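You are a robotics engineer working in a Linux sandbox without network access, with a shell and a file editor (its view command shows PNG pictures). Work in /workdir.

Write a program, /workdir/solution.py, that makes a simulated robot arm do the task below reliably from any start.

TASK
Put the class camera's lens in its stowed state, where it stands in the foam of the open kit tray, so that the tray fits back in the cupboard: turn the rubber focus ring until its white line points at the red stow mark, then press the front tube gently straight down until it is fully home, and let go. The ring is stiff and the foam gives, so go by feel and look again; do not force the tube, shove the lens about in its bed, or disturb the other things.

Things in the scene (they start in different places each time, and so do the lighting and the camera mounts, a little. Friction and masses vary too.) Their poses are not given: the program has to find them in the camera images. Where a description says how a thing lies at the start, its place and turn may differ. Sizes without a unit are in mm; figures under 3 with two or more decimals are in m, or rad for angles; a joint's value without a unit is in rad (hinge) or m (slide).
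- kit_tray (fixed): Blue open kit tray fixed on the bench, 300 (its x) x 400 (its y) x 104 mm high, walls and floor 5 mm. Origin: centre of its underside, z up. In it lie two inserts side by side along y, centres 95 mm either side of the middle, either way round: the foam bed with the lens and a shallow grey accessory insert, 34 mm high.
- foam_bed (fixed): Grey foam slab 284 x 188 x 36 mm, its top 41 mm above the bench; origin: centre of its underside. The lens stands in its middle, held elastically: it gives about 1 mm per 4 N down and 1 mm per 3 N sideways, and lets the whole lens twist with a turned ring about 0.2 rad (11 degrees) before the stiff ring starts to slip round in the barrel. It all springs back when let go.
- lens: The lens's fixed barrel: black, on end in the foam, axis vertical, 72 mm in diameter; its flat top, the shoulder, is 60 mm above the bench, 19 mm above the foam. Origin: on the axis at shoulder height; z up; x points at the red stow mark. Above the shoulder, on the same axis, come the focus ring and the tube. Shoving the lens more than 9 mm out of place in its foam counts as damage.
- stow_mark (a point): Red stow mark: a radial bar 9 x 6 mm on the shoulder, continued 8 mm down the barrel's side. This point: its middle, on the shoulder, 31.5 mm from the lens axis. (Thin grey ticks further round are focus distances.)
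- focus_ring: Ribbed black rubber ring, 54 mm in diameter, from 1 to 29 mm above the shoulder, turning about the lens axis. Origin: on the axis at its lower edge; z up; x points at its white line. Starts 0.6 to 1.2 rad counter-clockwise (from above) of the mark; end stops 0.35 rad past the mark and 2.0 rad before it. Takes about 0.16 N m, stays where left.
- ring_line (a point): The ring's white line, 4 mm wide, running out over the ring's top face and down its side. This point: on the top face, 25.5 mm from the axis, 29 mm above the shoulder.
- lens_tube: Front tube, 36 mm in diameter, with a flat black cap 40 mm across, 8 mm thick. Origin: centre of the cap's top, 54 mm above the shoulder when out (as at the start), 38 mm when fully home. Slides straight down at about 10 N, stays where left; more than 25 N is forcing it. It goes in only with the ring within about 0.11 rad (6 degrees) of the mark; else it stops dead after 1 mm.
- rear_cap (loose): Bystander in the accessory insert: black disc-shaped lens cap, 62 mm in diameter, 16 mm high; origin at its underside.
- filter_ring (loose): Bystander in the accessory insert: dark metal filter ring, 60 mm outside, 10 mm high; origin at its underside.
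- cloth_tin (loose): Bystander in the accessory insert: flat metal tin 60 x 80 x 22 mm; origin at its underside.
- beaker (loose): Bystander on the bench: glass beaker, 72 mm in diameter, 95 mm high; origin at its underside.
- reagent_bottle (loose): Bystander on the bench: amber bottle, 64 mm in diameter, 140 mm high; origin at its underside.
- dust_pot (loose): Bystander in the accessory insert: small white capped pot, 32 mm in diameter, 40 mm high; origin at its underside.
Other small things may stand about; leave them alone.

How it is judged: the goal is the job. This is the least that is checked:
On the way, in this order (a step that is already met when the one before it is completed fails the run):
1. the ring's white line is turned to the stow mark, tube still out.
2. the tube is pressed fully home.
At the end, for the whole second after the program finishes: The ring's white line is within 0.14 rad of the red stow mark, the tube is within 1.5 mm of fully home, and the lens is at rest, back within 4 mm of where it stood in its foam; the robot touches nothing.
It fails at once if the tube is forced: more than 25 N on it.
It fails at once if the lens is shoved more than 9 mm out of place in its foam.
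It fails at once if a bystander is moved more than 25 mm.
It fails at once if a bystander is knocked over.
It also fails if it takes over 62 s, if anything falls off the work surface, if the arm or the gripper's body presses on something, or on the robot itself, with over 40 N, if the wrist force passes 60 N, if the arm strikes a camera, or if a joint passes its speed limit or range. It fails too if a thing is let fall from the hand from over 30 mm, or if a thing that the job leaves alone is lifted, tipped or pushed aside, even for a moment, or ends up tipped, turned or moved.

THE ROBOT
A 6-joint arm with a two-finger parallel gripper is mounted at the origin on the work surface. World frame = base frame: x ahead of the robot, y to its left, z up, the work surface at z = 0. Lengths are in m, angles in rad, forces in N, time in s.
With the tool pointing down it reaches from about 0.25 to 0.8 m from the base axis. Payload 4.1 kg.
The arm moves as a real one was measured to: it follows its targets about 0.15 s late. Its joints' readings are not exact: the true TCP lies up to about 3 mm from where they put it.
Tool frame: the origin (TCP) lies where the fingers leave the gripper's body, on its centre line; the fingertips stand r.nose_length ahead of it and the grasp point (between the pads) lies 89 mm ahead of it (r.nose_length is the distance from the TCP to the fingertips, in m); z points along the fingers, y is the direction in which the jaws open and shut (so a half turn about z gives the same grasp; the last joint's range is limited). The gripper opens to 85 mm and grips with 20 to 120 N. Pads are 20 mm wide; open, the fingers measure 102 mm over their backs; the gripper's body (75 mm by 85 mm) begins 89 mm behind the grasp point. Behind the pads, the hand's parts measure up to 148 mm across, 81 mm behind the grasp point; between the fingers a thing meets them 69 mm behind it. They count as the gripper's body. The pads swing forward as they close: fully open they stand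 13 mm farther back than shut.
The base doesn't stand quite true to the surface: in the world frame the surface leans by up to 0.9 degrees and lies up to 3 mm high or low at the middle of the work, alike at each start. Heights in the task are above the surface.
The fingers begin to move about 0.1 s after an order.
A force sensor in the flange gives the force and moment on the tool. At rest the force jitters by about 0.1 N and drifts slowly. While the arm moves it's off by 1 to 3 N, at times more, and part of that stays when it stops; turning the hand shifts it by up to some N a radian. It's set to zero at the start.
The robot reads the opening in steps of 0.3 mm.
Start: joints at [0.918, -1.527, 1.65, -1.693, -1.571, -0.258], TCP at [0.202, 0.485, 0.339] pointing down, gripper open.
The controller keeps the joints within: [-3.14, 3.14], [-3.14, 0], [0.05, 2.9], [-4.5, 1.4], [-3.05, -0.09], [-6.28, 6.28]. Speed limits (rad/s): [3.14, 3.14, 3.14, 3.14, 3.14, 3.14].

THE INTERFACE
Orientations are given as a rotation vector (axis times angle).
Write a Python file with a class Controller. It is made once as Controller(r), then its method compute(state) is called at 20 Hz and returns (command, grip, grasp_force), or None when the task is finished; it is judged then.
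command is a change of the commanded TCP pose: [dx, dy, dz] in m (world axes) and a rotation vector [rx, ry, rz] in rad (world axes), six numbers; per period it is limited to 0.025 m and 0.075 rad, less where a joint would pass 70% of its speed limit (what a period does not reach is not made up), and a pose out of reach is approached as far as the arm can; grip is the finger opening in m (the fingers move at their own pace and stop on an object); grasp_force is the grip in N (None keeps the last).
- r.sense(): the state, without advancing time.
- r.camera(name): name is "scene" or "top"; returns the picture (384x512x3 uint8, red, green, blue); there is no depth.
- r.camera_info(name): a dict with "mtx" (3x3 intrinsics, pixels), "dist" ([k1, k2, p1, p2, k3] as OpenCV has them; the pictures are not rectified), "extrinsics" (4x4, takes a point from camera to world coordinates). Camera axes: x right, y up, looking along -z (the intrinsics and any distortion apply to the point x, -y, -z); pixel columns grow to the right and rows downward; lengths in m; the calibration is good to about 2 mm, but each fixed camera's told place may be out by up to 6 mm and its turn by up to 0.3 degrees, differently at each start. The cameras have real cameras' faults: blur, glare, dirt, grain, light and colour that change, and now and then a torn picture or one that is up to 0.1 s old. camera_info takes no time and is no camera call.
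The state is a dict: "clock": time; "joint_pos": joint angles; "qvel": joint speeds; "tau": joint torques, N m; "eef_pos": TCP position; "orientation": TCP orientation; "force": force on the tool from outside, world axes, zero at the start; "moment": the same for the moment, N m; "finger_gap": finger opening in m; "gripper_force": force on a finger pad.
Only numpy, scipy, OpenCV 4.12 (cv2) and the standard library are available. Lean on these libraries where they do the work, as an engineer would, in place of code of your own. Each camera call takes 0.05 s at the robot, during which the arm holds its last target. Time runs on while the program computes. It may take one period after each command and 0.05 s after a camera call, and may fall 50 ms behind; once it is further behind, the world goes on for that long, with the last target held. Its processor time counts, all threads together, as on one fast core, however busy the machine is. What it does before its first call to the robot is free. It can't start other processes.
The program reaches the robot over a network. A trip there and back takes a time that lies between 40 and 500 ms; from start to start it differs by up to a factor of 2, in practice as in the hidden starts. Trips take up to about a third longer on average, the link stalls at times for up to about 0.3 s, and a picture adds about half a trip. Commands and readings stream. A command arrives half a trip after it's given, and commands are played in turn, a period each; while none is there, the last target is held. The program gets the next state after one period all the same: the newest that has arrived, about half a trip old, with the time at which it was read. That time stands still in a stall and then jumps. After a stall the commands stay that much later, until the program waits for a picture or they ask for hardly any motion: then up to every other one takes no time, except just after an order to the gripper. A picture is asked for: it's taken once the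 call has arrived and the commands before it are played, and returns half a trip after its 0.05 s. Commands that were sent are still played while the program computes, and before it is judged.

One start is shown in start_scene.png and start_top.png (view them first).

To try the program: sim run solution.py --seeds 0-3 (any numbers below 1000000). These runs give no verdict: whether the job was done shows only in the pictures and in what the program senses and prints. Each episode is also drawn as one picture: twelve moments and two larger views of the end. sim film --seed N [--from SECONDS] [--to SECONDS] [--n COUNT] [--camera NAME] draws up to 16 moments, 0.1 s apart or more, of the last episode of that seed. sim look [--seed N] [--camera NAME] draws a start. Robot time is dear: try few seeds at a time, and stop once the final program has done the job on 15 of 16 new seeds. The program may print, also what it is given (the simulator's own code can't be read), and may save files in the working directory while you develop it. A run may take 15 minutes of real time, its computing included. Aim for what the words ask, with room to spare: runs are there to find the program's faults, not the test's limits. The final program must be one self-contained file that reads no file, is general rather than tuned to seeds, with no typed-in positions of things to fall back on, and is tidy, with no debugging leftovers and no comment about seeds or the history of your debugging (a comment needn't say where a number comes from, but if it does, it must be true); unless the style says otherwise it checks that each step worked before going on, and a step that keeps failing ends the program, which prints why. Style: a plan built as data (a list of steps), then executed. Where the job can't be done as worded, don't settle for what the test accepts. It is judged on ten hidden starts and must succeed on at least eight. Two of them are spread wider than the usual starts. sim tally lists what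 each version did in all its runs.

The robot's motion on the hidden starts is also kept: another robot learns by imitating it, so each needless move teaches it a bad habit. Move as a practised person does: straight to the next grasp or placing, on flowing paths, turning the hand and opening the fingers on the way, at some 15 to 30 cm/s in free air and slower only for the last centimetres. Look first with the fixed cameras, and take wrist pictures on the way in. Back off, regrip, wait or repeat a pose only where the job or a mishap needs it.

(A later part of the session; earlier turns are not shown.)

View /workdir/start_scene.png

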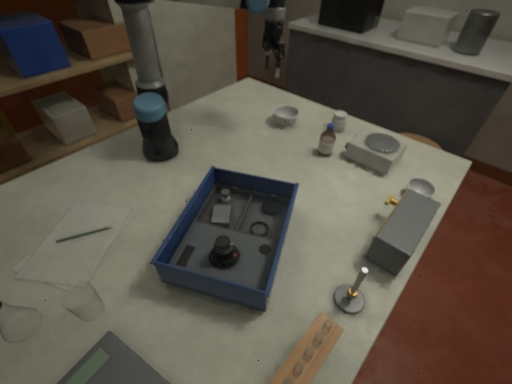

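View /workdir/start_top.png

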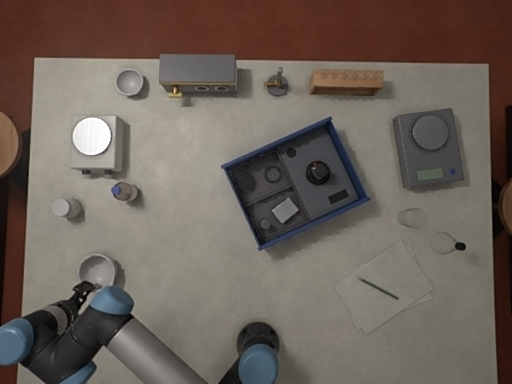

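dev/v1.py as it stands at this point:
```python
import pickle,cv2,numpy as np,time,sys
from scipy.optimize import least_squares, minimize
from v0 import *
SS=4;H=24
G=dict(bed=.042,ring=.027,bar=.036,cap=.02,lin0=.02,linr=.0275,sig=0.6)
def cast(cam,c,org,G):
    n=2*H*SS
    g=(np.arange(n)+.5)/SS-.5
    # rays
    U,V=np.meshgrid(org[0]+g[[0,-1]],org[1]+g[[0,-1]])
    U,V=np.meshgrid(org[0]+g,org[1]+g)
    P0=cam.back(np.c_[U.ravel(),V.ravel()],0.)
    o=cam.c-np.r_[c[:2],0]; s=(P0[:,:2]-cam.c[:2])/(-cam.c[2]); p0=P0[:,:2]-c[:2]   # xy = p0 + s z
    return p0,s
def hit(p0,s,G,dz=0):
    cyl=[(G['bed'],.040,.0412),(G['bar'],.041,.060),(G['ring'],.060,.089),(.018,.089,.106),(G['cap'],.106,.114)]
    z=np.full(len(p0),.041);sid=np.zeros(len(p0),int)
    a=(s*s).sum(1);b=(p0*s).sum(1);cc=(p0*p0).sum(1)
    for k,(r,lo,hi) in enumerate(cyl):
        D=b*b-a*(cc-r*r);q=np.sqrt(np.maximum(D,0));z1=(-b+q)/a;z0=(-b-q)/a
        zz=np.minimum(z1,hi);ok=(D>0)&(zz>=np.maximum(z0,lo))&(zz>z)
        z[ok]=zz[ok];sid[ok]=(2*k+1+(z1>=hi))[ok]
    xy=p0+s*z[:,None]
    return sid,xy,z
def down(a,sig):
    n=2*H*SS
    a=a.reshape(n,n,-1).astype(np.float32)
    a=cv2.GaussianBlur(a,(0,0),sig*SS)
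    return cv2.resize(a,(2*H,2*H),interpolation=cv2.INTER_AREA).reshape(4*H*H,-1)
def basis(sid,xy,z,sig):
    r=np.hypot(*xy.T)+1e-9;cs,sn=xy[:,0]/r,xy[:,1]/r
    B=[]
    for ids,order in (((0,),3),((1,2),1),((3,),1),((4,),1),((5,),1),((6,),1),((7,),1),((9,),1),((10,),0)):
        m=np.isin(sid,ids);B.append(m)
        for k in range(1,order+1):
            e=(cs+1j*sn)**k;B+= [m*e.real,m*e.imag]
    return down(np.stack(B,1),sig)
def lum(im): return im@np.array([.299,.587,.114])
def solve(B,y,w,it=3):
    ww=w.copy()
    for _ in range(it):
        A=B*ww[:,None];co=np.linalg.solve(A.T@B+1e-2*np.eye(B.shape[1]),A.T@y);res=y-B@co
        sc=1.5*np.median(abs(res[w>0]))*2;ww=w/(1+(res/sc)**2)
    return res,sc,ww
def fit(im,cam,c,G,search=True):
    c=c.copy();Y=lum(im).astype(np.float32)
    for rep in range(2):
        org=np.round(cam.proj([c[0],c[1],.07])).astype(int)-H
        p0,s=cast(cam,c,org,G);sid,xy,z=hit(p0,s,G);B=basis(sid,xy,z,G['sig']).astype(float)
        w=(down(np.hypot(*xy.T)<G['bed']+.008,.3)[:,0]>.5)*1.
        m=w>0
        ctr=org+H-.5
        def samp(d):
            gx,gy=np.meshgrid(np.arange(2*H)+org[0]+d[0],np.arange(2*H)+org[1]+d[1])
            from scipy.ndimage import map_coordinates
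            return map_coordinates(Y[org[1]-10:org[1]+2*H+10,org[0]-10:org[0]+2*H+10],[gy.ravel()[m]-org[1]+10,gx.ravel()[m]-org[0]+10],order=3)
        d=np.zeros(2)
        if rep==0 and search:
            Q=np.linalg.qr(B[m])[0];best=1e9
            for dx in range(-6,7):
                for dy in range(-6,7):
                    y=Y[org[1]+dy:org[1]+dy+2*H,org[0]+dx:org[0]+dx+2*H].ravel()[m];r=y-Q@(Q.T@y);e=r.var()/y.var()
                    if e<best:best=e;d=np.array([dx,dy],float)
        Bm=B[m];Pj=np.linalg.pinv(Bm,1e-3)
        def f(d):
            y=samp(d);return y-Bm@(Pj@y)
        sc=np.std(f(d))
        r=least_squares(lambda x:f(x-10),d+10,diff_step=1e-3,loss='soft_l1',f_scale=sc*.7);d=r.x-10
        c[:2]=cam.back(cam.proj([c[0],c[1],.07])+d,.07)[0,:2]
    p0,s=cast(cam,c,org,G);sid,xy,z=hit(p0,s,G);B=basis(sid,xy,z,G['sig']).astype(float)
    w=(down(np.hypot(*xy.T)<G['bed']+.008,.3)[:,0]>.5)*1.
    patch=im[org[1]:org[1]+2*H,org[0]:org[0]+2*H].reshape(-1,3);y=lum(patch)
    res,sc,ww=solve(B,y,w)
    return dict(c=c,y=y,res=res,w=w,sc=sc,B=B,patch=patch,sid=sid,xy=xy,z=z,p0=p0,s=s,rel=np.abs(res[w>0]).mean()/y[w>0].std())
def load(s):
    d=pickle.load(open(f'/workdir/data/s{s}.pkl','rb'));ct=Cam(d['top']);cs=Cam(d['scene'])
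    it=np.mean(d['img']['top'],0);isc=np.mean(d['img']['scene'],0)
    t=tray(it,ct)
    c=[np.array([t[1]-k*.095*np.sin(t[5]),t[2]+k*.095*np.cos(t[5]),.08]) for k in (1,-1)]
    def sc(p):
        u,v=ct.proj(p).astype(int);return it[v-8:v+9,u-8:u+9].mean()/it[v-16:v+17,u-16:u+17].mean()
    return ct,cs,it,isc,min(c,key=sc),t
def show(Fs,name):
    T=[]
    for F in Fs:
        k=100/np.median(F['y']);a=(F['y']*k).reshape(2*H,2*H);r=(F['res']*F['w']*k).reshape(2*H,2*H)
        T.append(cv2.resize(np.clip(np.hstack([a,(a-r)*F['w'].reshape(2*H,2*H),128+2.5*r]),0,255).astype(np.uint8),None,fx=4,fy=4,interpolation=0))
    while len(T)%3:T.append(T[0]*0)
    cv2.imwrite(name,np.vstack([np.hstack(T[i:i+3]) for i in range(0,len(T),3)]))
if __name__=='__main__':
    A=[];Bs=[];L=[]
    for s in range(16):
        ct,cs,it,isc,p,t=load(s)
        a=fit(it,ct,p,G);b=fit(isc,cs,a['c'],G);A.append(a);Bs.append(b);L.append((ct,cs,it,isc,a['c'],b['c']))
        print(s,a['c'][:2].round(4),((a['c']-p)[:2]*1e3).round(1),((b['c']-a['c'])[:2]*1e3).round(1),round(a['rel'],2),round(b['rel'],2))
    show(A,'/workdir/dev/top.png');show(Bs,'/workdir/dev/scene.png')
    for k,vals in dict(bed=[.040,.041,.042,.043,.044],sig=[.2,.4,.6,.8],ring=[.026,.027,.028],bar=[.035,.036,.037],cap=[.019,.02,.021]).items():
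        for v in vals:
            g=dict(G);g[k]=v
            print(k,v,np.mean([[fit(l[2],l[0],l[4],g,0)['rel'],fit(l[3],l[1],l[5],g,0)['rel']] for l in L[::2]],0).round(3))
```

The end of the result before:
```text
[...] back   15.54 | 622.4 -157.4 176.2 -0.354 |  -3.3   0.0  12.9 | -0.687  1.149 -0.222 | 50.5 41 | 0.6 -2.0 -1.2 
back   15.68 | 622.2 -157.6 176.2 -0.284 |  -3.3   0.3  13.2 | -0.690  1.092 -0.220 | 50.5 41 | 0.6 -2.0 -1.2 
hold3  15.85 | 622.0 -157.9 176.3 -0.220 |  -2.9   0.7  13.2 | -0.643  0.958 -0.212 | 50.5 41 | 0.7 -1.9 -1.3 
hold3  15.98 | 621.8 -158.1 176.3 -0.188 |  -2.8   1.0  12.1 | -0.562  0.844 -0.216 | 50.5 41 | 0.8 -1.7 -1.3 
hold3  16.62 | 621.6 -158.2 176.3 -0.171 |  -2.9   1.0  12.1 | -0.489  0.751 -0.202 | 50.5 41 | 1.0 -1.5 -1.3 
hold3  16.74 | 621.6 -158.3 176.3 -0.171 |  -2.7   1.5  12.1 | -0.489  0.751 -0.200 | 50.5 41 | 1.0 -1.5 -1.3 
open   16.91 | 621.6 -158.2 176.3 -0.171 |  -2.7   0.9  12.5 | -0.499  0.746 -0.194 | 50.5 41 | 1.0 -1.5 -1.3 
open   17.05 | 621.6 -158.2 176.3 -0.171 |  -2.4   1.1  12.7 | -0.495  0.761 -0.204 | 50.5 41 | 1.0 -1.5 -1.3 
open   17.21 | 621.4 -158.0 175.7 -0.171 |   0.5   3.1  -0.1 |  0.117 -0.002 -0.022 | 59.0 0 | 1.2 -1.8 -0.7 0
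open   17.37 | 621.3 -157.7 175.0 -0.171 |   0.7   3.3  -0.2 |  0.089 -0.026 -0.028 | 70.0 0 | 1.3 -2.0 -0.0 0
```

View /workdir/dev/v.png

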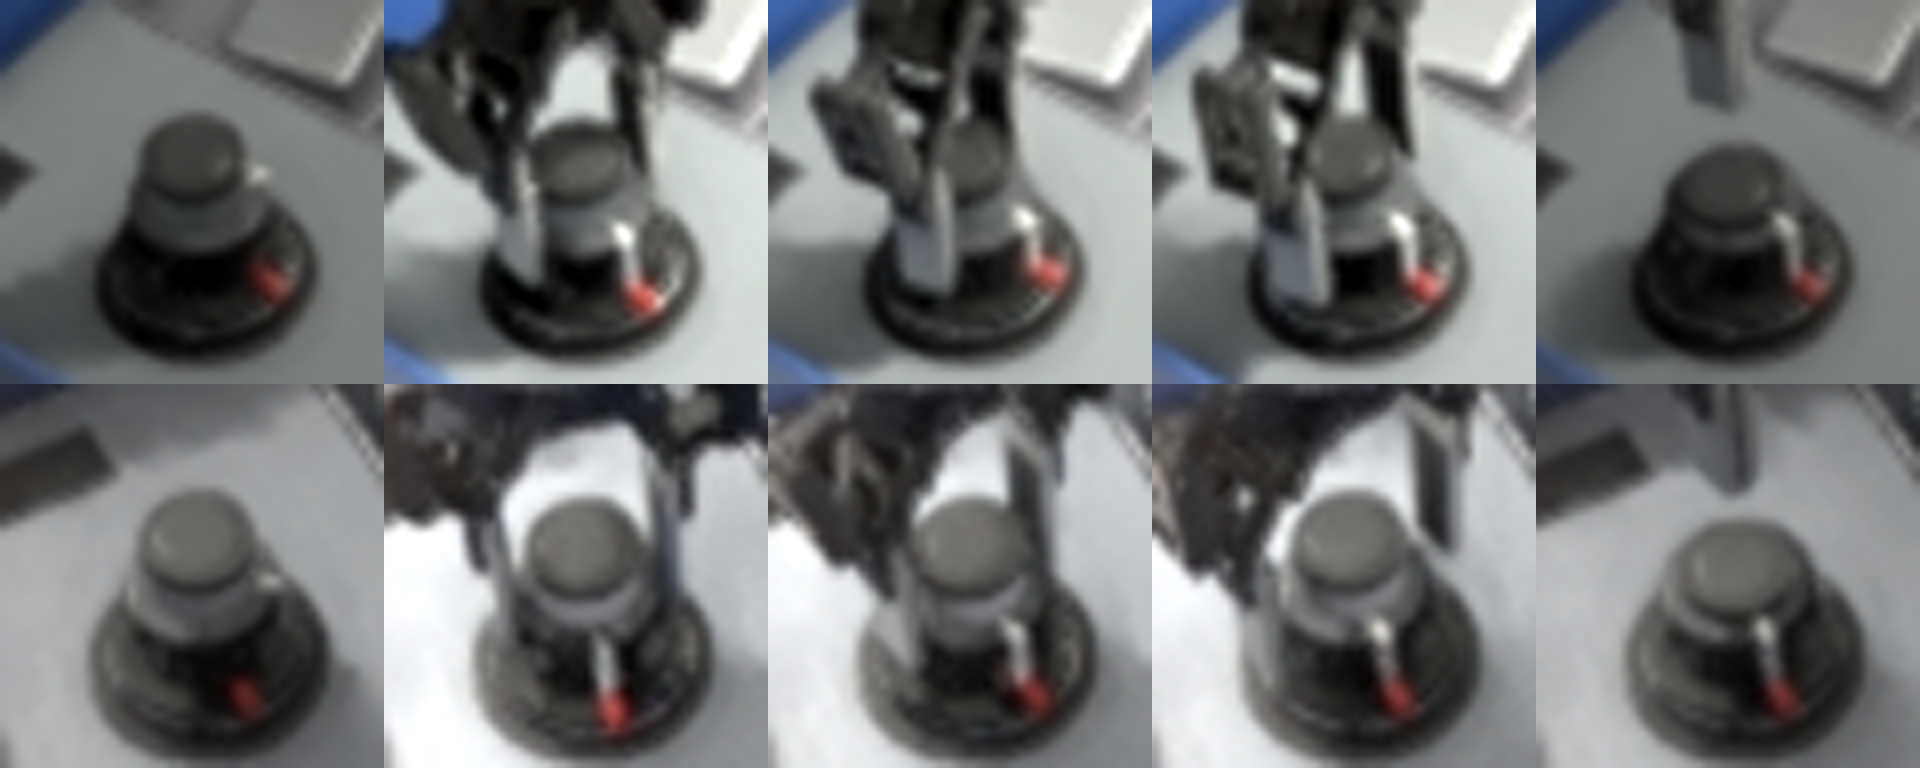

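```bash
cd /workdir; cat > solution.py <<'E'
"""Stow the camera lens: turn its focus ring to the red mark, then press its tube home.

The job is a list of steps (PLAN, at the end of the file). A step's action is a generator
that yields one command a period and raises StepFailed if its own check does not hold.
Readings arrive late, so in contact each target is set from the position and force of one
and the same reading: the load on the lens stays bounded however long the delay is.
"""
from collections import deque
from dataclasses import dataclass
from typing import Callable

import cv2
import numpy as np
from scipy.ndimage import gaussian_filter, gaussian_filter1d, map_coordinates
from scipy.spatial.transform import Rotation

PERIOD = 0.05

# The kit, in m and rad; heights are above the bench.
TRAY_RIM_HALF = (0.147, 0.197)
TRAY_RIM_Z = 0.100
INSERT_OFFSET = 0.095
FOAM_Z, SHOULDER_Z, RING_Z, CAP_Z = 0.041, 0.060, 0.089, 0.114
COLLAR_R, BARREL_R, RING_R, TUBE_R, CAP_R = 0.0434, 0.036, 0.027, 0.018, 0.020
LENS_CYLINDERS = ((BARREL_R, FOAM_Z, SHOULDER_Z), (RING_R, SHOULDER_Z, RING_Z),
                  (TUBE_R, RING_Z, CAP_Z - 0.008), (CAP_R, CAP_Z - 0.008, CAP_Z))
LENS_OUTLINES = ((COLLAR_R, FOAM_Z, 90), (RING_R, RING_Z, 40), (CAP_R, CAP_Z, 40))
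START_OFFSETS = (0.5, 1.3)      # where to seek the line, counter-clockwise of the mark
STOP_PAST_MARK = 0.35
TUBE_STROKE = 0.016
FOAM_STIFFNESS = np.array([3000.0, 3000.0, 4000.0])     # N/m
NOMINAL_WIND_UP = 0.2           # the lens twists this far before the ring slips
NOMINAL_SLIP_TORQUE = 0.16      # N m

# The robot and how it moves.
ARM_STIFFNESS = 12000.0         # N/m, vertically
OPEN, LOOSE, SHUT = 0.085, 0.070, 0.0
GRIP_FORCE = 40.0
PAD_SWING = 0.004               # the fingertips stand this much farther back on the ring
GRIP_TIP_Z = SHOULDER_Z + 0.012
HOVER_TIP_Z = CAP_Z + 0.011
TRAVEL_SPEED, TURN_SPEED, FEEL_SPEED, PRESS_SPEED = 0.28, 0.8, 0.35, 0.015
SHOVE_LIMIT = 0.0035            # most that a closing finger may move the lens
PRESS_LIMIT = 18.0              # N
RING_TOLERANCE = 0.05

# Least scores at which something counts as seen.
MIN_TRAY_SCORE, MIN_LENS_SCORE, MIN_STRIPE_SCORE = 0.3, 0.7, 4.0


class StepFailed(Exception):
    """A step's check did not hold; the message says why."""


def require(condition, reason):
    if not condition:
        raise StepFailed(reason)


# ---------------------------------------------------------------------------- vision

class Camera:
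    """A fixed camera's geometry."""

    def __init__(self, info):
        self.matrix, self.distortion = np.asarray(info["mtx"]), np.asarray(info["dist"])
        pose = np.asarray(info["extrinsics"])
        self.axes, self.position = pose[:3, :3] * [1, -1, -1], pose[:3, 3]

    def project(self, points):
        """Pixels (column, row) of world points."""
        local = (np.asarray(points) - self.position) @ self.axes
        xy = local[..., :2] / local[..., 2:]
        r2 = np.sum(xy ** 2, axis=-1, keepdims=True)
        k1, k2, _, _, k3 = self.distortion
        xy = xy * (1 + r2 * (k1 + r2 * (k2 + r2 * k3)))
        return xy * self.matrix.diagonal()[:2] + self.matrix[:2, 2]

    def on_plane(self, pixel, z):
        """The world point at height z that a pixel shows."""
        xy = cv2.undistortPoints(np.reshape(pixel, (1, 1, 2)), self.matrix, self.distortion)
        ray = self.axes @ np.append(xy, 1)
        return self.position + ray * (z - self.position[2]) / ray[2]

    def sees(self, points, centre):
        """Which points are not hidden by the lens standing at centre (x, y)."""
        ray = self.position - points
        slope, start, z = ray[..., :2] / ray[..., 2:], points[..., :2] - centre, points[..., 2]
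        nearest = -np.sum(start * slope, axis=-1) / np.sum(slope ** 2, axis=-1)
        seen = np.ones(z.shape, bool)
        for radius, bottom, top in LENS_CYLINDERS:
            rise = np.clip(nearest, np.maximum(bottom - z, 0), np.maximum(top - z, 0))
            passing = np.linalg.norm(start + slope * rise[..., None], axis=-1)
            seen &= (z > top - 1e-4) | (passing > radius - 3e-4)
        return seen


def around(centre, radius, z, angle):
    """World points given in cylinder coordinates about the lens axis."""
    return np.stack(np.broadcast_arrays(centre[0] + radius * np.cos(angle),
                                        centre[1] + radius * np.sin(angle), z), axis=-1)


def sample(image, pixels, order=1):
    """Values of a one-channel image between its pixels."""
    low = np.maximum(pixels.reshape(-1, 2).min(axis=0).astype(int) - 4, 0)
    high = np.maximum(pixels.reshape(-1, 2).max(axis=0).astype(int) + 5, low + 1)
    patch = image[low[1]:high[1], low[0]:high[0]]
    require(patch.size, "the lens is out of the picture")
    return map_coordinates(patch, np.moveaxis(pixels - low, -1, 0)[::-1], order=order,
                           mode="nearest")


@dataclass(frozen=True)
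class Stripe:
    """A painted stripe that runs out over a flat face and down the side below it."""
    inner: float
    outer: float
    top: float
    bottom: float
    colour: tuple       # the mix of red, green and blue in which it stands out
    half_span: float    # rad from its middle to plain background


WHITE_LINE = Stripe(0.022, RING_R, RING_Z, SHOULDER_Z + 0.005, (0.1, 0.65, 0.25), 0.25)
RED_MARK = Stripe(RING_R + 0.001, BARREL_R, SHOULDER_Z, SHOULDER_Z - 0.008, (1, -0.5, -0.5), 0.35)


class View:
    """A picture from one camera, and where the lens axis appears in it."""

    def __init__(self, camera, picture):
        self.camera, self.picture = camera, picture.astype(np.float32)
        grey = cv2.cvtColor(self.picture, cv2.COLOR_RGB2GRAY)
        self.gradient = [gaussian_filter(grey, 0.6, order=o) for o in ((0, 1), (1, 0))]

    def insert_centres(self):
        """Match the tray's blue rim in a plan view; return its two inserts' centres."""
        cell, half = 0.005, 54
        red, green, blue = cv2.split(cv2.GaussianBlur(self.picture, (0, 0), 0.8))
        blueness = (blue - (red + green) / 2) / ((red + green + blue) / 3 + 10)
        x, y = np.meshgrid(np.arange(0, 1.1, cell), np.arange(-0.7, 0.7, cell))
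        pixels = self.camera.project(np.dstack([x, y, np.full_like(x, TRAY_RIM_Z)]))
        plan_view = cv2.remap(blueness, pixels.astype(np.float32), None, cv2.INTER_LINEAR)
        u, v = np.meshgrid(*[cell * np.arange(-half, half + 1)] * 2)
        matches = []
        for yaw in np.arange(0, np.pi, 0.04):
            c, s = np.cos(yaw), np.sin(yaw)
            off_rim = np.maximum(abs(u * c + v * s) - TRAY_RIM_HALF[0],
                                 abs(v * c - u * s) - TRAY_RIM_HALF[1])
            rim = np.exp(-0.5 * (off_rim / 0.006) ** 2).astype(np.float32)
            _, score, _, (i, j) = cv2.minMaxLoc(
                cv2.matchTemplate(plan_view, rim, cv2.TM_CCOEFF_NORMED))
            matches.append((score, x[0, i + half], y[j + half, 0], yaw))
        score, *middle, yaw = max(matches)
        require(score > MIN_TRAY_SCORE, "the tray is not to be seen")
        return [around(middle, side * INSERT_OFFSET, 0, yaw + np.pi / 2)[:2] for side in (1, -1)]

    def find_lens(self, guess, reach):
        """Slide the lens's outlines up to reach pixels onto edges; return (score, centre)."""
        radius, z, angle = np.vstack([
            [(r, z, a) for a in np.linspace(0, 2 * np.pi, count, endpoint=False)]
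            for r, z, count in LENS_OUTLINES]).T
        points = around(guess, radius, z, angle)
        seen = self.camera.sees(points, guess)
        pixels = self.camera.project(points)[seen]
        along = self.camera.project(around(guess, radius, z, angle + 0.01))[seen] - pixels
        tx, ty = (along / np.linalg.norm(along, axis=1, keepdims=True)).T
        middle = self.camera.project([*guess, SHOULDER_Z])
        patch = middle + np.moveaxis(np.mgrid[-15:15, -15:15], 0, -1)
        grain = np.median(np.hypot(*[sample(g, patch) for g in self.gradient])) + 1e-3
        shift = np.zeros(2)
        for span, step, order in ((reach, 0.5, 1), (0.5, 0.05, 3)):
            steps = np.arange(-span, span + step / 2, step)
            shifts = shift + np.dstack(np.meshgrid(steps, steps)).reshape(-1, 2)
            gx, gy = [sample(g, pixels + shifts[:, None], order) / grain for g in self.gradient]
            scores = np.mean(np.log1p((gx * ty - gy * tx) ** 2)
                             - np.log1p((gx * tx + gy * ty) ** 2), axis=1)
            shift = shifts[scores.argmax()]
        return scores.max(), self.camera.on_plane(middle + shift, SHOULDER_Z)[:2]

    def stripe_scores(self, stripe, centre, angles):
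        """How far a stripe at each angle stands out from its sides, in units of clutter."""
        radii = np.arange(stripe.inner, stripe.outer, 0.001)
        heights = np.arange(stripe.top, stripe.bottom, -0.001)
        radius = np.append(radii, np.full_like(heights, stripe.outer))[:, None]
        z = np.append(np.full_like(radii, stripe.top), heights)[:, None]
        channel = self.picture @ np.float32(stripe.colour)
        before, middle, after = [
            sample(channel, self.camera.project(around(centre, radius, z, angles + side)), 3)
            for side in (-stripe.half_span, 0, stripe.half_span)]
        ray = self.camera.position - [*centre, stripe.top]
        ray /= np.linalg.norm(ray)
        facing = np.where(np.arange(len(z))[:, None] < len(radii), ray[2],
                          np.maximum(ray[0] * np.cos(angles) + ray[1] * np.sin(angles), 0))
        area = facing * self.camera.sees(around(centre, radius, z, angles), centre)
        contrast = np.sum(area * (middle - (before + after) / 2), axis=0)
        contrast = gaussian_filter1d(contrast / np.sqrt(area.sum(axis=0) + 1), 4)
        return contrast / (np.median(abs(contrast)) + 1e-3)


ANGLES = np.arange(-np.pi, np.pi, 0.01)


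def wrap(angle):
    return (angle + np.pi) % (2 * np.pi) - np.pi


def read_ring(sightings, offsets):
    """From (view, lens centre) pairs, read the mark's direction and the line's offset from it.

    The offset is None if no line stands out within the given range of offsets.
    """
    def evidence(stripe):
        scores = [view.stripe_scores(stripe, centre, ANGLES) for view, centre in sightings]
        return np.linalg.norm(np.maximum(scores, 0), axis=0)

    red, white = evidence(RED_MARK), evidence(WHITE_LINE)
    mark = ANGLES[red.argmax()]
    offset = wrap(ANGLES - mark)
    white[(offset < offsets[0]) | (offset > offsets[1])] = 0
    seen = min(red.max(), white.max()) > MIN_STRIPE_SCORE
    return mark, offset[white.argmax()] if seen else None


def triangulate(sightings):
    """The lens centre that best suits all lines of sight and the shoulder's known height."""
    rows, values = [[0, 0, 1 / 0.002]], [SHOULDER_Z / 0.002]
    for view, centre in sightings:
        point = np.append(centre, SHOULDER_Z)
        ray = point - view.camera.position
        distance = np.linalg.norm(ray)
        across = (np.eye(3) - np.outer(ray, ray) / distance ** 2) / np.hypot(0.003, 0.003 * distance)
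        rows.extend(across)
        values.extend(across @ point)
    return np.linalg.lstsq(np.array(rows), np.array(values), rcond=None)[0][:2]


# ---------------------------------------------------------------------------- motion and feel

def next_speed(speed, remaining, top_speed, accel, decel):
    """Speed for the next period of a move that is to stop after remaining."""
    braking = np.sqrt(2 * decel * remaining + (decel * PERIOD / 2) ** 2) - decel * PERIOD / 2
    return min(speed + accel * PERIOD, top_speed, braking, remaining / PERIOD)


def bezier(p0, p1, p2, p3):
    t = np.linspace(0, 1, 100)[:, None]
    return (1 - t) ** 3 * p0 + 3 * t * (1 - t) * ((1 - t) * p1 + t * p2) + t ** 3 * p3


def fit_torque(trace, cases):
    """Fit (turn, torque) readings: winding up, slipping, then winding up against the stop.

    Each case is a pair (turn where the slip starts, turn where it ends).
    Returns the best case and its slip torque.
    """
    turn, torque = np.transpose(trace)
    fits = []
    for start, end in cases:
        twist = np.minimum(turn, start) + np.maximum(turn - end, 0)
        slope, bias = np.polyfit(twist, torque, 1)
        fits.append((np.std(torque - slope * twist - bias), start, end, slope * start))
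    return min(fits)[1:]


class Arm:
    """The commanded pose of the downward-pointing hand, its readings and its basic moves."""

    def __init__(self, state):
        self.recent = deque([state], maxlen=6)
        self.position, self.yaw = np.array(state["eef_pos"]), self.read_yaw
        self.opening = OPEN
        self.tare()

    @property
    def state(self):
        return self.recent[-1]

    @property
    def read_yaw(self):
        x_axis = Rotation.from_rotvec(self.state["orientation"]).apply([1, 0, 0])
        return np.arctan2(x_axis[1], x_axis[0])

    @property
    def force(self):
        return self.state["force"] - self.force_zero

    @property
    def torque(self):
        return self.state["moment"][2] - self.torque_zero

    def tare(self):
        self.force_zero = np.median([s["force"] for s in self.recent], axis=0)
        self.torque_zero = np.median([s["moment"][2] for s in self.recent])

    def command(self, position=None, yaw=None):
        """The command that moves the target to the given pose (by default, nowhere)."""
        position = self.position if position is None else np.array(position)
        yaw = self.yaw if yaw is None else yaw
        change = np.array([*(position - self.position), 0, 0, yaw - self.yaw])
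        self.position, self.yaw = position, yaw
        return change, self.opening, GRIP_FORCE

    def give_way(self, yaw=None):
        """A command that also eases the hand to where the lens rests unloaded in its foam."""
        load = np.linalg.norm(self.force)
        rest = self.state["eef_pos"] + self.force / FOAM_STIFFNESS
        gain = 0.35 * np.clip(load - 0.7, 0, 1)
        return self.command(self.position + gain * (rest - self.position), yaw)

    def periods(self, seconds, reason):
        """Count off periods; fail if the loop over them is not left in time."""
        yield from range(round(seconds / PERIOD))
        raise StepFailed(reason)

    def hold_until(self, condition, reason):
        for _ in self.periods(3, reason):
            if condition():
                return
            yield self.command()

    def has_arrived(self):
        return np.linalg.norm(self.state["eef_pos"] - self.position) < 0.002

    def follow(self, points, decel, yaw=None, opening=None, opening_within=0.0):
        """Move along points, turning on the way and ordering an opening near the end."""
        path = np.vstack([self.position, points])
        lengths = np.append(0, np.cumsum(np.linalg.norm(np.diff(path, axis=0), axis=1)))
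        first_yaw, turn = self.yaw, 0 if yaw is None else yaw - self.yaw
        done = speed = 0.0
        while (remaining := lengths[-1] - done) > 1e-6:
            speed = next_speed(speed, remaining, TRAVEL_SPEED, 0.7, decel)
            done += speed * PERIOD
            if opening is not None and lengths[-1] - done <= opening_within:
                self.opening = opening
            share = min(done / (0.8 * lengths[-1]), 1)
            yield self.command([np.interp(done, lengths, axis) for axis in path.T],
                               first_yaw + turn * share ** 2 * (3 - 2 * share))

    def twist(self, goal, top_speed, trace=None):
        """Turn the holding hand to the yaw goal(), logging (clockwise turn, torque) to trace."""
        first_yaw, speed = self.yaw, 0.0
        direction = np.sign(goal() - self.yaw)
        for _ in self.periods(10, "the hand did not complete its turn"):
            remaining = max(direction * (goal() - self.yaw), 0)
            if remaining < 1e-3 and abs(wrap(self.read_yaw - self.yaw)) < 0.04:
                return
            speed = next_speed(speed, remaining, top_speed, 2.0, 1.5)
            yield self.give_way(self.yaw + direction * speed * PERIOD)
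            if trace is not None:
                trace.append((wrap(first_yaw - self.read_yaw), self.torque))


# ---------------------------------------------------------------------------- the steps

class Job:
    """The steps' actions, and what they find out about the lens."""

    def __init__(self, robot):
        self.robot, self.arm = robot, Arm(robot.sense())
        self.cameras = {name: Camera(robot.camera_info(name)) for name in ("top", "scene")}
        self.centre = self.scene_centre = None      # the lens axis: best guess, and as "scene" has it
        self.mark = self.offset = None              # the mark's direction; the line's offset from it
        self.wind_up, self.slip_torque = NOMINAL_WIND_UP, NOMINAL_SLIP_TORQUE
        self.wound = 0                              # which way the foam is twisted: 1 is clockwise

    def view(self, name, frames):
        pictures = [self.robot.camera(name) for _ in range(frames)]
        return View(self.cameras[name], np.mean(pictures, axis=0))

    def over_lens(self, tip_z):
        """The TCP position on the lens axis that puts the shut fingertips at tip_z."""
        return np.append(self.centre, tip_z + self.robot.nose_length)

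    def survey(self):
        """Find the lens, its mark and its line with the fixed cameras."""
        top, scene = self.view("top", 2), self.view("scene", 1)
        fits = max(([view.find_lens(guess, 7) for view in (top, scene)]
                    for guess in top.insert_centres()),
                   key=lambda pair: pair[0][0] + pair[1][0])
        require(min(score for score, _ in fits) > MIN_LENS_SCORE, "the lens is not to be seen")
        (_, top_centre), (_, self.scene_centre) = fits
        require(np.linalg.norm(top_centre - self.scene_centre) < 0.025,
                "the cameras disagree on where the lens is")
        sightings = [(top, top_centre), (scene, self.scene_centre)]
        self.centre = triangulate(sightings)
        self.mark, self.offset = read_ring(sightings, START_OFFSETS)
        if self.offset is None:
            self.offset = START_OFFSETS[0]
        yield self.arm.command()

    def reach(self):
        """Sweep over the lens and down, jaws either side of the line so that it stays in view."""
        start, above = self.arm.position, self.over_lens(CAP_Z)
        corner = np.append(self.centre, max(start[2], above[2] + 0.05))
        yaw = self.arm.yaw + wrap(2 * (self.mark + self.offset - self.arm.yaw)) / 2
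        yield from self.straddle(bezier(start, (start + corner) / 2, corner, above), yaw)

    def straddle(self, way_in, yaw=None):
        arm = self.arm
        path = np.vstack([way_in, self.over_lens(GRIP_TIP_Z - PAD_SWING)])
        yield from arm.follow(path, 0.25, yaw, opening=LOOSE, opening_within=0.003)
        yield from arm.hold_until(arm.has_arrived, "the hand did not get down to the ring")
        require(arm.force[2] < 10, "the fingers came down on something")
        arm.tare()

    def grip(self):
        """Close on the ring, letting the first finger to touch it centre the hand."""
        arm = self.arm
        for _ in arm.periods(6, "the fingers found no ring to hold"):
            gap, shove = arm.state["finger_gap"], np.linalg.norm(arm.force / FOAM_STIFFNESS)
            if arm.state["gripper_force"] > GRIP_FORCE / 2 and shove < 0.0015:
                break
            allowed = gap - 2 * (SHOVE_LIMIT - shove) if gap > 2 * RING_R + 0.002 else RING_R
            arm.opening = min(arm.opening, allowed)
            yield arm.give_way()
        require(abs(gap - 2 * RING_R) < 0.007, f"the fingers closed to {gap * 1e3:.0f} mm")
        self.wound = 0

    def turn(self):
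        """Turn by the offset that was seen plus the foam's wind-up, which is felt on the way."""
        first_yaw, trace, felt = self.arm.yaw, [], False

        def goal():
            nonlocal felt
            if not felt and trace and trace[-1][0] > 2 * NOMINAL_WIND_UP:
                cases = [(start, np.inf) for start in np.arange(0.1, 0.32, 0.005)]
                self.wind_up, _, self.slip_torque = fit_torque(trace, cases)
                felt = True
            return first_yaw - self.offset - self.wind_up

        yield from self.arm.twist(goal, TURN_SPEED, trace)
        self.wound = 1
        require(self.slip_torque > NOMINAL_SLIP_TORQUE / 3, "the ring did not turn with the hand")

    def seen_offset(self, frames):
        view = self.view("scene", frames)
        _, centre = view.find_lens(self.scene_centre, 1)
        return read_ring([(view, centre)], (-STOP_PAST_MARK - 0.1, 0.9))[1]

    def look_again(self):
        """Still holding, check the line against the mark and trim the turn if it is off.

        If the line cannot be made out, the press decides.
        """
        for _ in range(3):
            for frames in (1, 2):
                offset = self.seen_offset(frames)
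                if offset is not None and abs(offset) < RING_TOLERANCE:
                    return
            if offset is None:
                return
            way = np.sign(offset)
            yaw = self.arm.yaw - offset - (way - self.wound) * self.wind_up
            yield from self.arm.twist(lambda: yaw, TURN_SPEED)
            self.wound = way

    def turn_by_stop(self):
        """Feel for the ring's end stop and turn back from it to the mark."""
        arm = self.arm
        first_yaw, trace, found = arm.yaw, [], False

        def goal():
            nonlocal found
            found = found or arm.torque > self.slip_torque + 0.07
            return arm.yaw if found else first_yaw - 2.0

        yield from arm.twist(goal, FEEL_SPEED, trace)
        require(found, "no end stop was felt")
        cases = [(self.wind_up, end) for end in np.arange(self.wind_up, trace[-1][0], 0.005)]
        _, stop, _ = fit_torque(trace, cases)
        yaw = first_yaw - stop + STOP_PAST_MARK + 2 * self.wind_up
        yield from arm.twist(lambda: yaw, TURN_SPEED)

    def hover(self):
        """Let go of the ring, rise, and shut the fingers over the cap."""
        arm = self.arm
        self.centre, arm.opening = arm.position[:2], LOOSE
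        yield from arm.hold_until(lambda: arm.state["gripper_force"] < GRIP_FORCE / 4,
                                  "the fingers did not let go")
        yield from arm.follow([self.over_lens(HOVER_TIP_Z)], 0.6, opening=SHUT, opening_within=0.004)
        yield from arm.hold_until(lambda: arm.state["finger_gap"] < CAP_R and arm.has_arrived(),
                                  "the fingers did not shut over the cap")
        arm.tare()

    def press(self):
        """Press the tube down until it has gone its stroke and the force rises."""
        arm, foam = self.arm, FOAM_STIFFNESS[2]
        top, sliding = None, []
        for _ in arm.periods(14, "the tube did not come to its stop"):
            z, force = arm.state["eef_pos"][2], arm.force[2]
            require(z > self.over_lens(RING_Z - 0.008)[2], "the fingers missed the cap")
            unloaded = z + force / foam
            top = None if force < 4 else top or unloaded
            travel = top - unloaded if top else 0
            if TUBE_STROKE / 4 < travel < TUBE_STROKE * 3 / 4:
                sliding.append(force)
            elif sliding and travel > TUBE_STROKE - 0.0015 and force > np.median(sliding) + 3:
                return
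            require(force < PRESS_LIMIT - 1.5, f"the tube stopped after {travel * 1e3:.1f} mm")
            lowest = z - (PRESS_LIMIT - force) / foam - PRESS_LIMIT / ARM_STIFFNESS
            drop = np.clip(0.4 * (arm.position[2] - lowest), 0, PRESS_SPEED * PERIOD)
            yield arm.command(arm.position - [0, 0, drop])

    def return_to_ring(self):
        """Come off the cap, open the fingers and go back down round the ring."""
        arm = self.arm
        yield from arm.follow([self.over_lens(HOVER_TIP_Z)], 0.6, opening=OPEN, opening_within=0.004)
        yield from arm.hold_until(lambda: arm.state["finger_gap"] > LOOSE, "the fingers did not open")
        yield from self.straddle([arm.position])

    def withdraw(self):
        """Rise clear of the lens."""
        arm = self.arm
        yield from arm.follow([self.over_lens(CAP_Z + 0.05)], 0.6)
        yield from arm.hold_until(arm.has_arrived, "the hand did not rise")
        require(np.linalg.norm(arm.force) < 6, "the hand still touches something")

    def back_out(self):
        """After a failure, let go of whatever is held and rise if the hand is at the lens."""
        arm = self.arm
        if self.centre is not None and arm.position[2] < self.over_lens(HOVER_TIP_Z)[2]:
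            if arm.opening > SHUT:
                arm.opening = OPEN
                for _ in range(8):
                    yield arm.command()
            yield from arm.follow([arm.position + [0, 0, 0.08]], 0.6)


# ---------------------------------------------------------------------------- the plan

@dataclass(frozen=True)
class Step:
    name: str
    action: Callable
    tries: int = 1
    recovery: tuple = ()    # steps to run before another try


RESET_RING = (
    Step("go back to the ring", Job.return_to_ring),
    Step("grip the ring again", Job.grip),
    Step("set the ring from its end stop", Job.turn_by_stop),
    Step("move over the cap again", Job.hover),
)

PLAN = [
    Step("find the lens", Job.survey, tries=4),
    Step("reach for the ring", Job.reach),
    Step("grip the ring", Job.grip),
    Step("turn the ring to the mark", Job.turn),
    Step("look again", Job.look_again),
    Step("move over the cap", Job.hover),
    Step("press the tube home", Job.press, tries=3, recovery=RESET_RING),
    Step("withdraw", Job.withdraw),
]


class Controller:
    def __init__(self, r):
        self.job = Job(r)
        self.commands = self.run(PLAN)

    def compute(self, state):
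        self.job.arm.recent.append(state)
        return next(self.commands, None)

    def run(self, plan):
        try:
            yield from self.execute(plan)
            print("Done: the tube is home.")
        except StepFailed as failure:
            print(f"Stopped: {failure}")
            yield from self.job.back_out()

    def execute(self, steps):
        for step in steps:
            for attempt in range(1, step.tries + 1):
                try:
                    yield from step.action(self.job)
                    break
                except StepFailed as failure:
                    if attempt == step.tries:
                        raise StepFailed(f"could not {step.name}: {failure}") from None
                    print(f"Trying again to {step.name}: {failure}")
                yield from self.execute(step.recovery)
E
cat > dev/off.py <<'E'
import sys,pickle,time,numpy as np,cv2
sys.path.insert(0,'/workdir');import solution as S
np.set_printoptions(suppress=True,linewidth=200,precision=3)
C=pickle.load(open('/workdir/dev/c.pkl','rb'))
for s in range(16):
    d=pickle.load(open(f'/workdir/data/s{s}.pkl','rb'));t0=time.process_time()
    top=S.View(S.Camera(d['top']),np.mean(d['img']['top'][:2],0));sc=S.View(S.Camera(d['scene']),d['img']['scene'][0])
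    fits=max(([v.find_lens(g,7) for v in (top,sc)] for g in top.insert_centres()),key=lambda p:p[0][0]+p[1][0])
    si=[(top,fits[0][1]),(sc,fits[1][1])];m,o=S.read_ring(si,S.START_OFFSETS);dt=time.process_time()-t0;yaw=C[s][2]
    out=[]
    for st in (S.RED_MARK,S.WHITE_LINE):
        for v,c in si:
            p=v.stripe_scores(st,c,S.ANGLES);rel=S.wrap(S.ANGLES-yaw)
            if st is S.WHITE_LINE:p[(rel<.5)|(rel>1.3)]=0
            out.append('%.2f(%.0f)'%(rel[p.argmax()],p.max()))
    fr=[np.abs(a/a.mean()-b/b.mean()).mean(2).mean(1).max() for n in('top','scene') for a,b in zip(d['img'][n],d['img'][n][1:])]
    print(s,'%.2f %.2f'%(fits[0][0],fits[1][0]),'mark %.3f'%(m-yaw),'off',o and round(o,2),out,'%.2f'%dt,np.array(fr))
E
python3 dev/off.py
```

```text
0 1.97 0.97 mark 0.005 off 1.14 ['-0.01(13)', '0.01(15)', '1.14(25)', '1.18(8)'] 0.34 [0.011 0.01  0.018 0.067 0.07  0.169]
1 2.20 1.68 mark 0.024 off 0.94 ['-0.01(16)', '0.03(59)', '0.96(20)', '0.50(4)'] 0.32 [0.013 0.029 0.01  0.089 0.032 0.059]
2 2.05 1.65 mark -0.006 off 0.99 ['-0.01(13)', '-0.01(299)', '0.99(14)', '0.95(11)'] 0.32 [0.048 0.086 0.052 0.053]
3 2.32 2.09 mark -0.005 off 1.06 ['-0.01(15)', '-0.00(234)', '1.07(25)', '1.05(15)'] 0.33 [0.019 0.05  0.032 0.081]
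4 2.05 1.99 mark -0.012 off 1.03 ['-0.03(13)', '-0.01(188)', '1.02(9)', '1.02(13)'] 0.32 [0.092 0.089 0.148 0.144]
5 2.11 1.15 mark -0.034 off 0.85 ['-0.07(7)', '-0.03(22)', '0.81(6)', '0.85(3)'] 0.32 [0.007 0.007 0.121 0.075]
6 2.15 1.92 mark 0.049 off 0.82 ['-0.00(22)', '0.05(69)', '0.78(7)', '0.90(12)'] 0.32 [0.071 0.104 0.039 0.037]
7 2.01 2.03 mark -0.019 off 0.63 ['-0.01(22)', '-0.02(163)', '0.62(9)', '0.61(18)'] 0.33 [0.017 0.028 0.019 0.023]
8 2.24 1.53 mark -0.008 off 1.03 ['0.01(30)', '-0.05(23)', '1.02(6)', '0.86(4)'] 0.33 [0.21  0.084 0.004 0.02 ]
9 2.05 1.29 mark 0.021 off 1.18 ['-0.02(8)', '0.02(23)', '1.20(18)', '0.61(3)'] 0.32 [0.072 0.055 0.061 0.015]
10 2.30 1.19 mark 0.020 off 0.76 ['0.03(12)', '0.02(93)', '0.78(34)', '0.79(16)'] 0.33 [0.033 0.017 0.012 0.079]
11 2.26 1.76 mark -0.012 off 0.74 ['-0.02(20)', '-0.01(157)', '0.73(8)', '0.71(7)'] 0.33 [0.067 0.063 0.009 0.01 ]
12 1.99 1.81 mark -0.019 off 1.18 ['-0.03(60)', '-0.02(272)', '1.16(23)', '1.19(8)'] 0.32 [0.015 0.016 0.013 0.014]
13 1.97 1.63 mark 0.001 off 0.82 ['-0.01(15)', '0.00(119)', '0.81(17)', '0.86(9)'] 0.32 [0.043 0.046 0.043 0.086]
14 2.12 1.86 mark 0.003 off 0.68 ['-0.02(51)', '0.01(56)', '0.68(30)', '0.67(14)'] 0.32 [0.054 0.422 0.377 0.34 ]
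15 1.82 1.79 mark -0.006 off 0.73 ['-0.01(39)', '-0.01(145)', '0.72(13)', '0.70(8)'] 0.32 [0.012 0.018 0.069 0.098]
```

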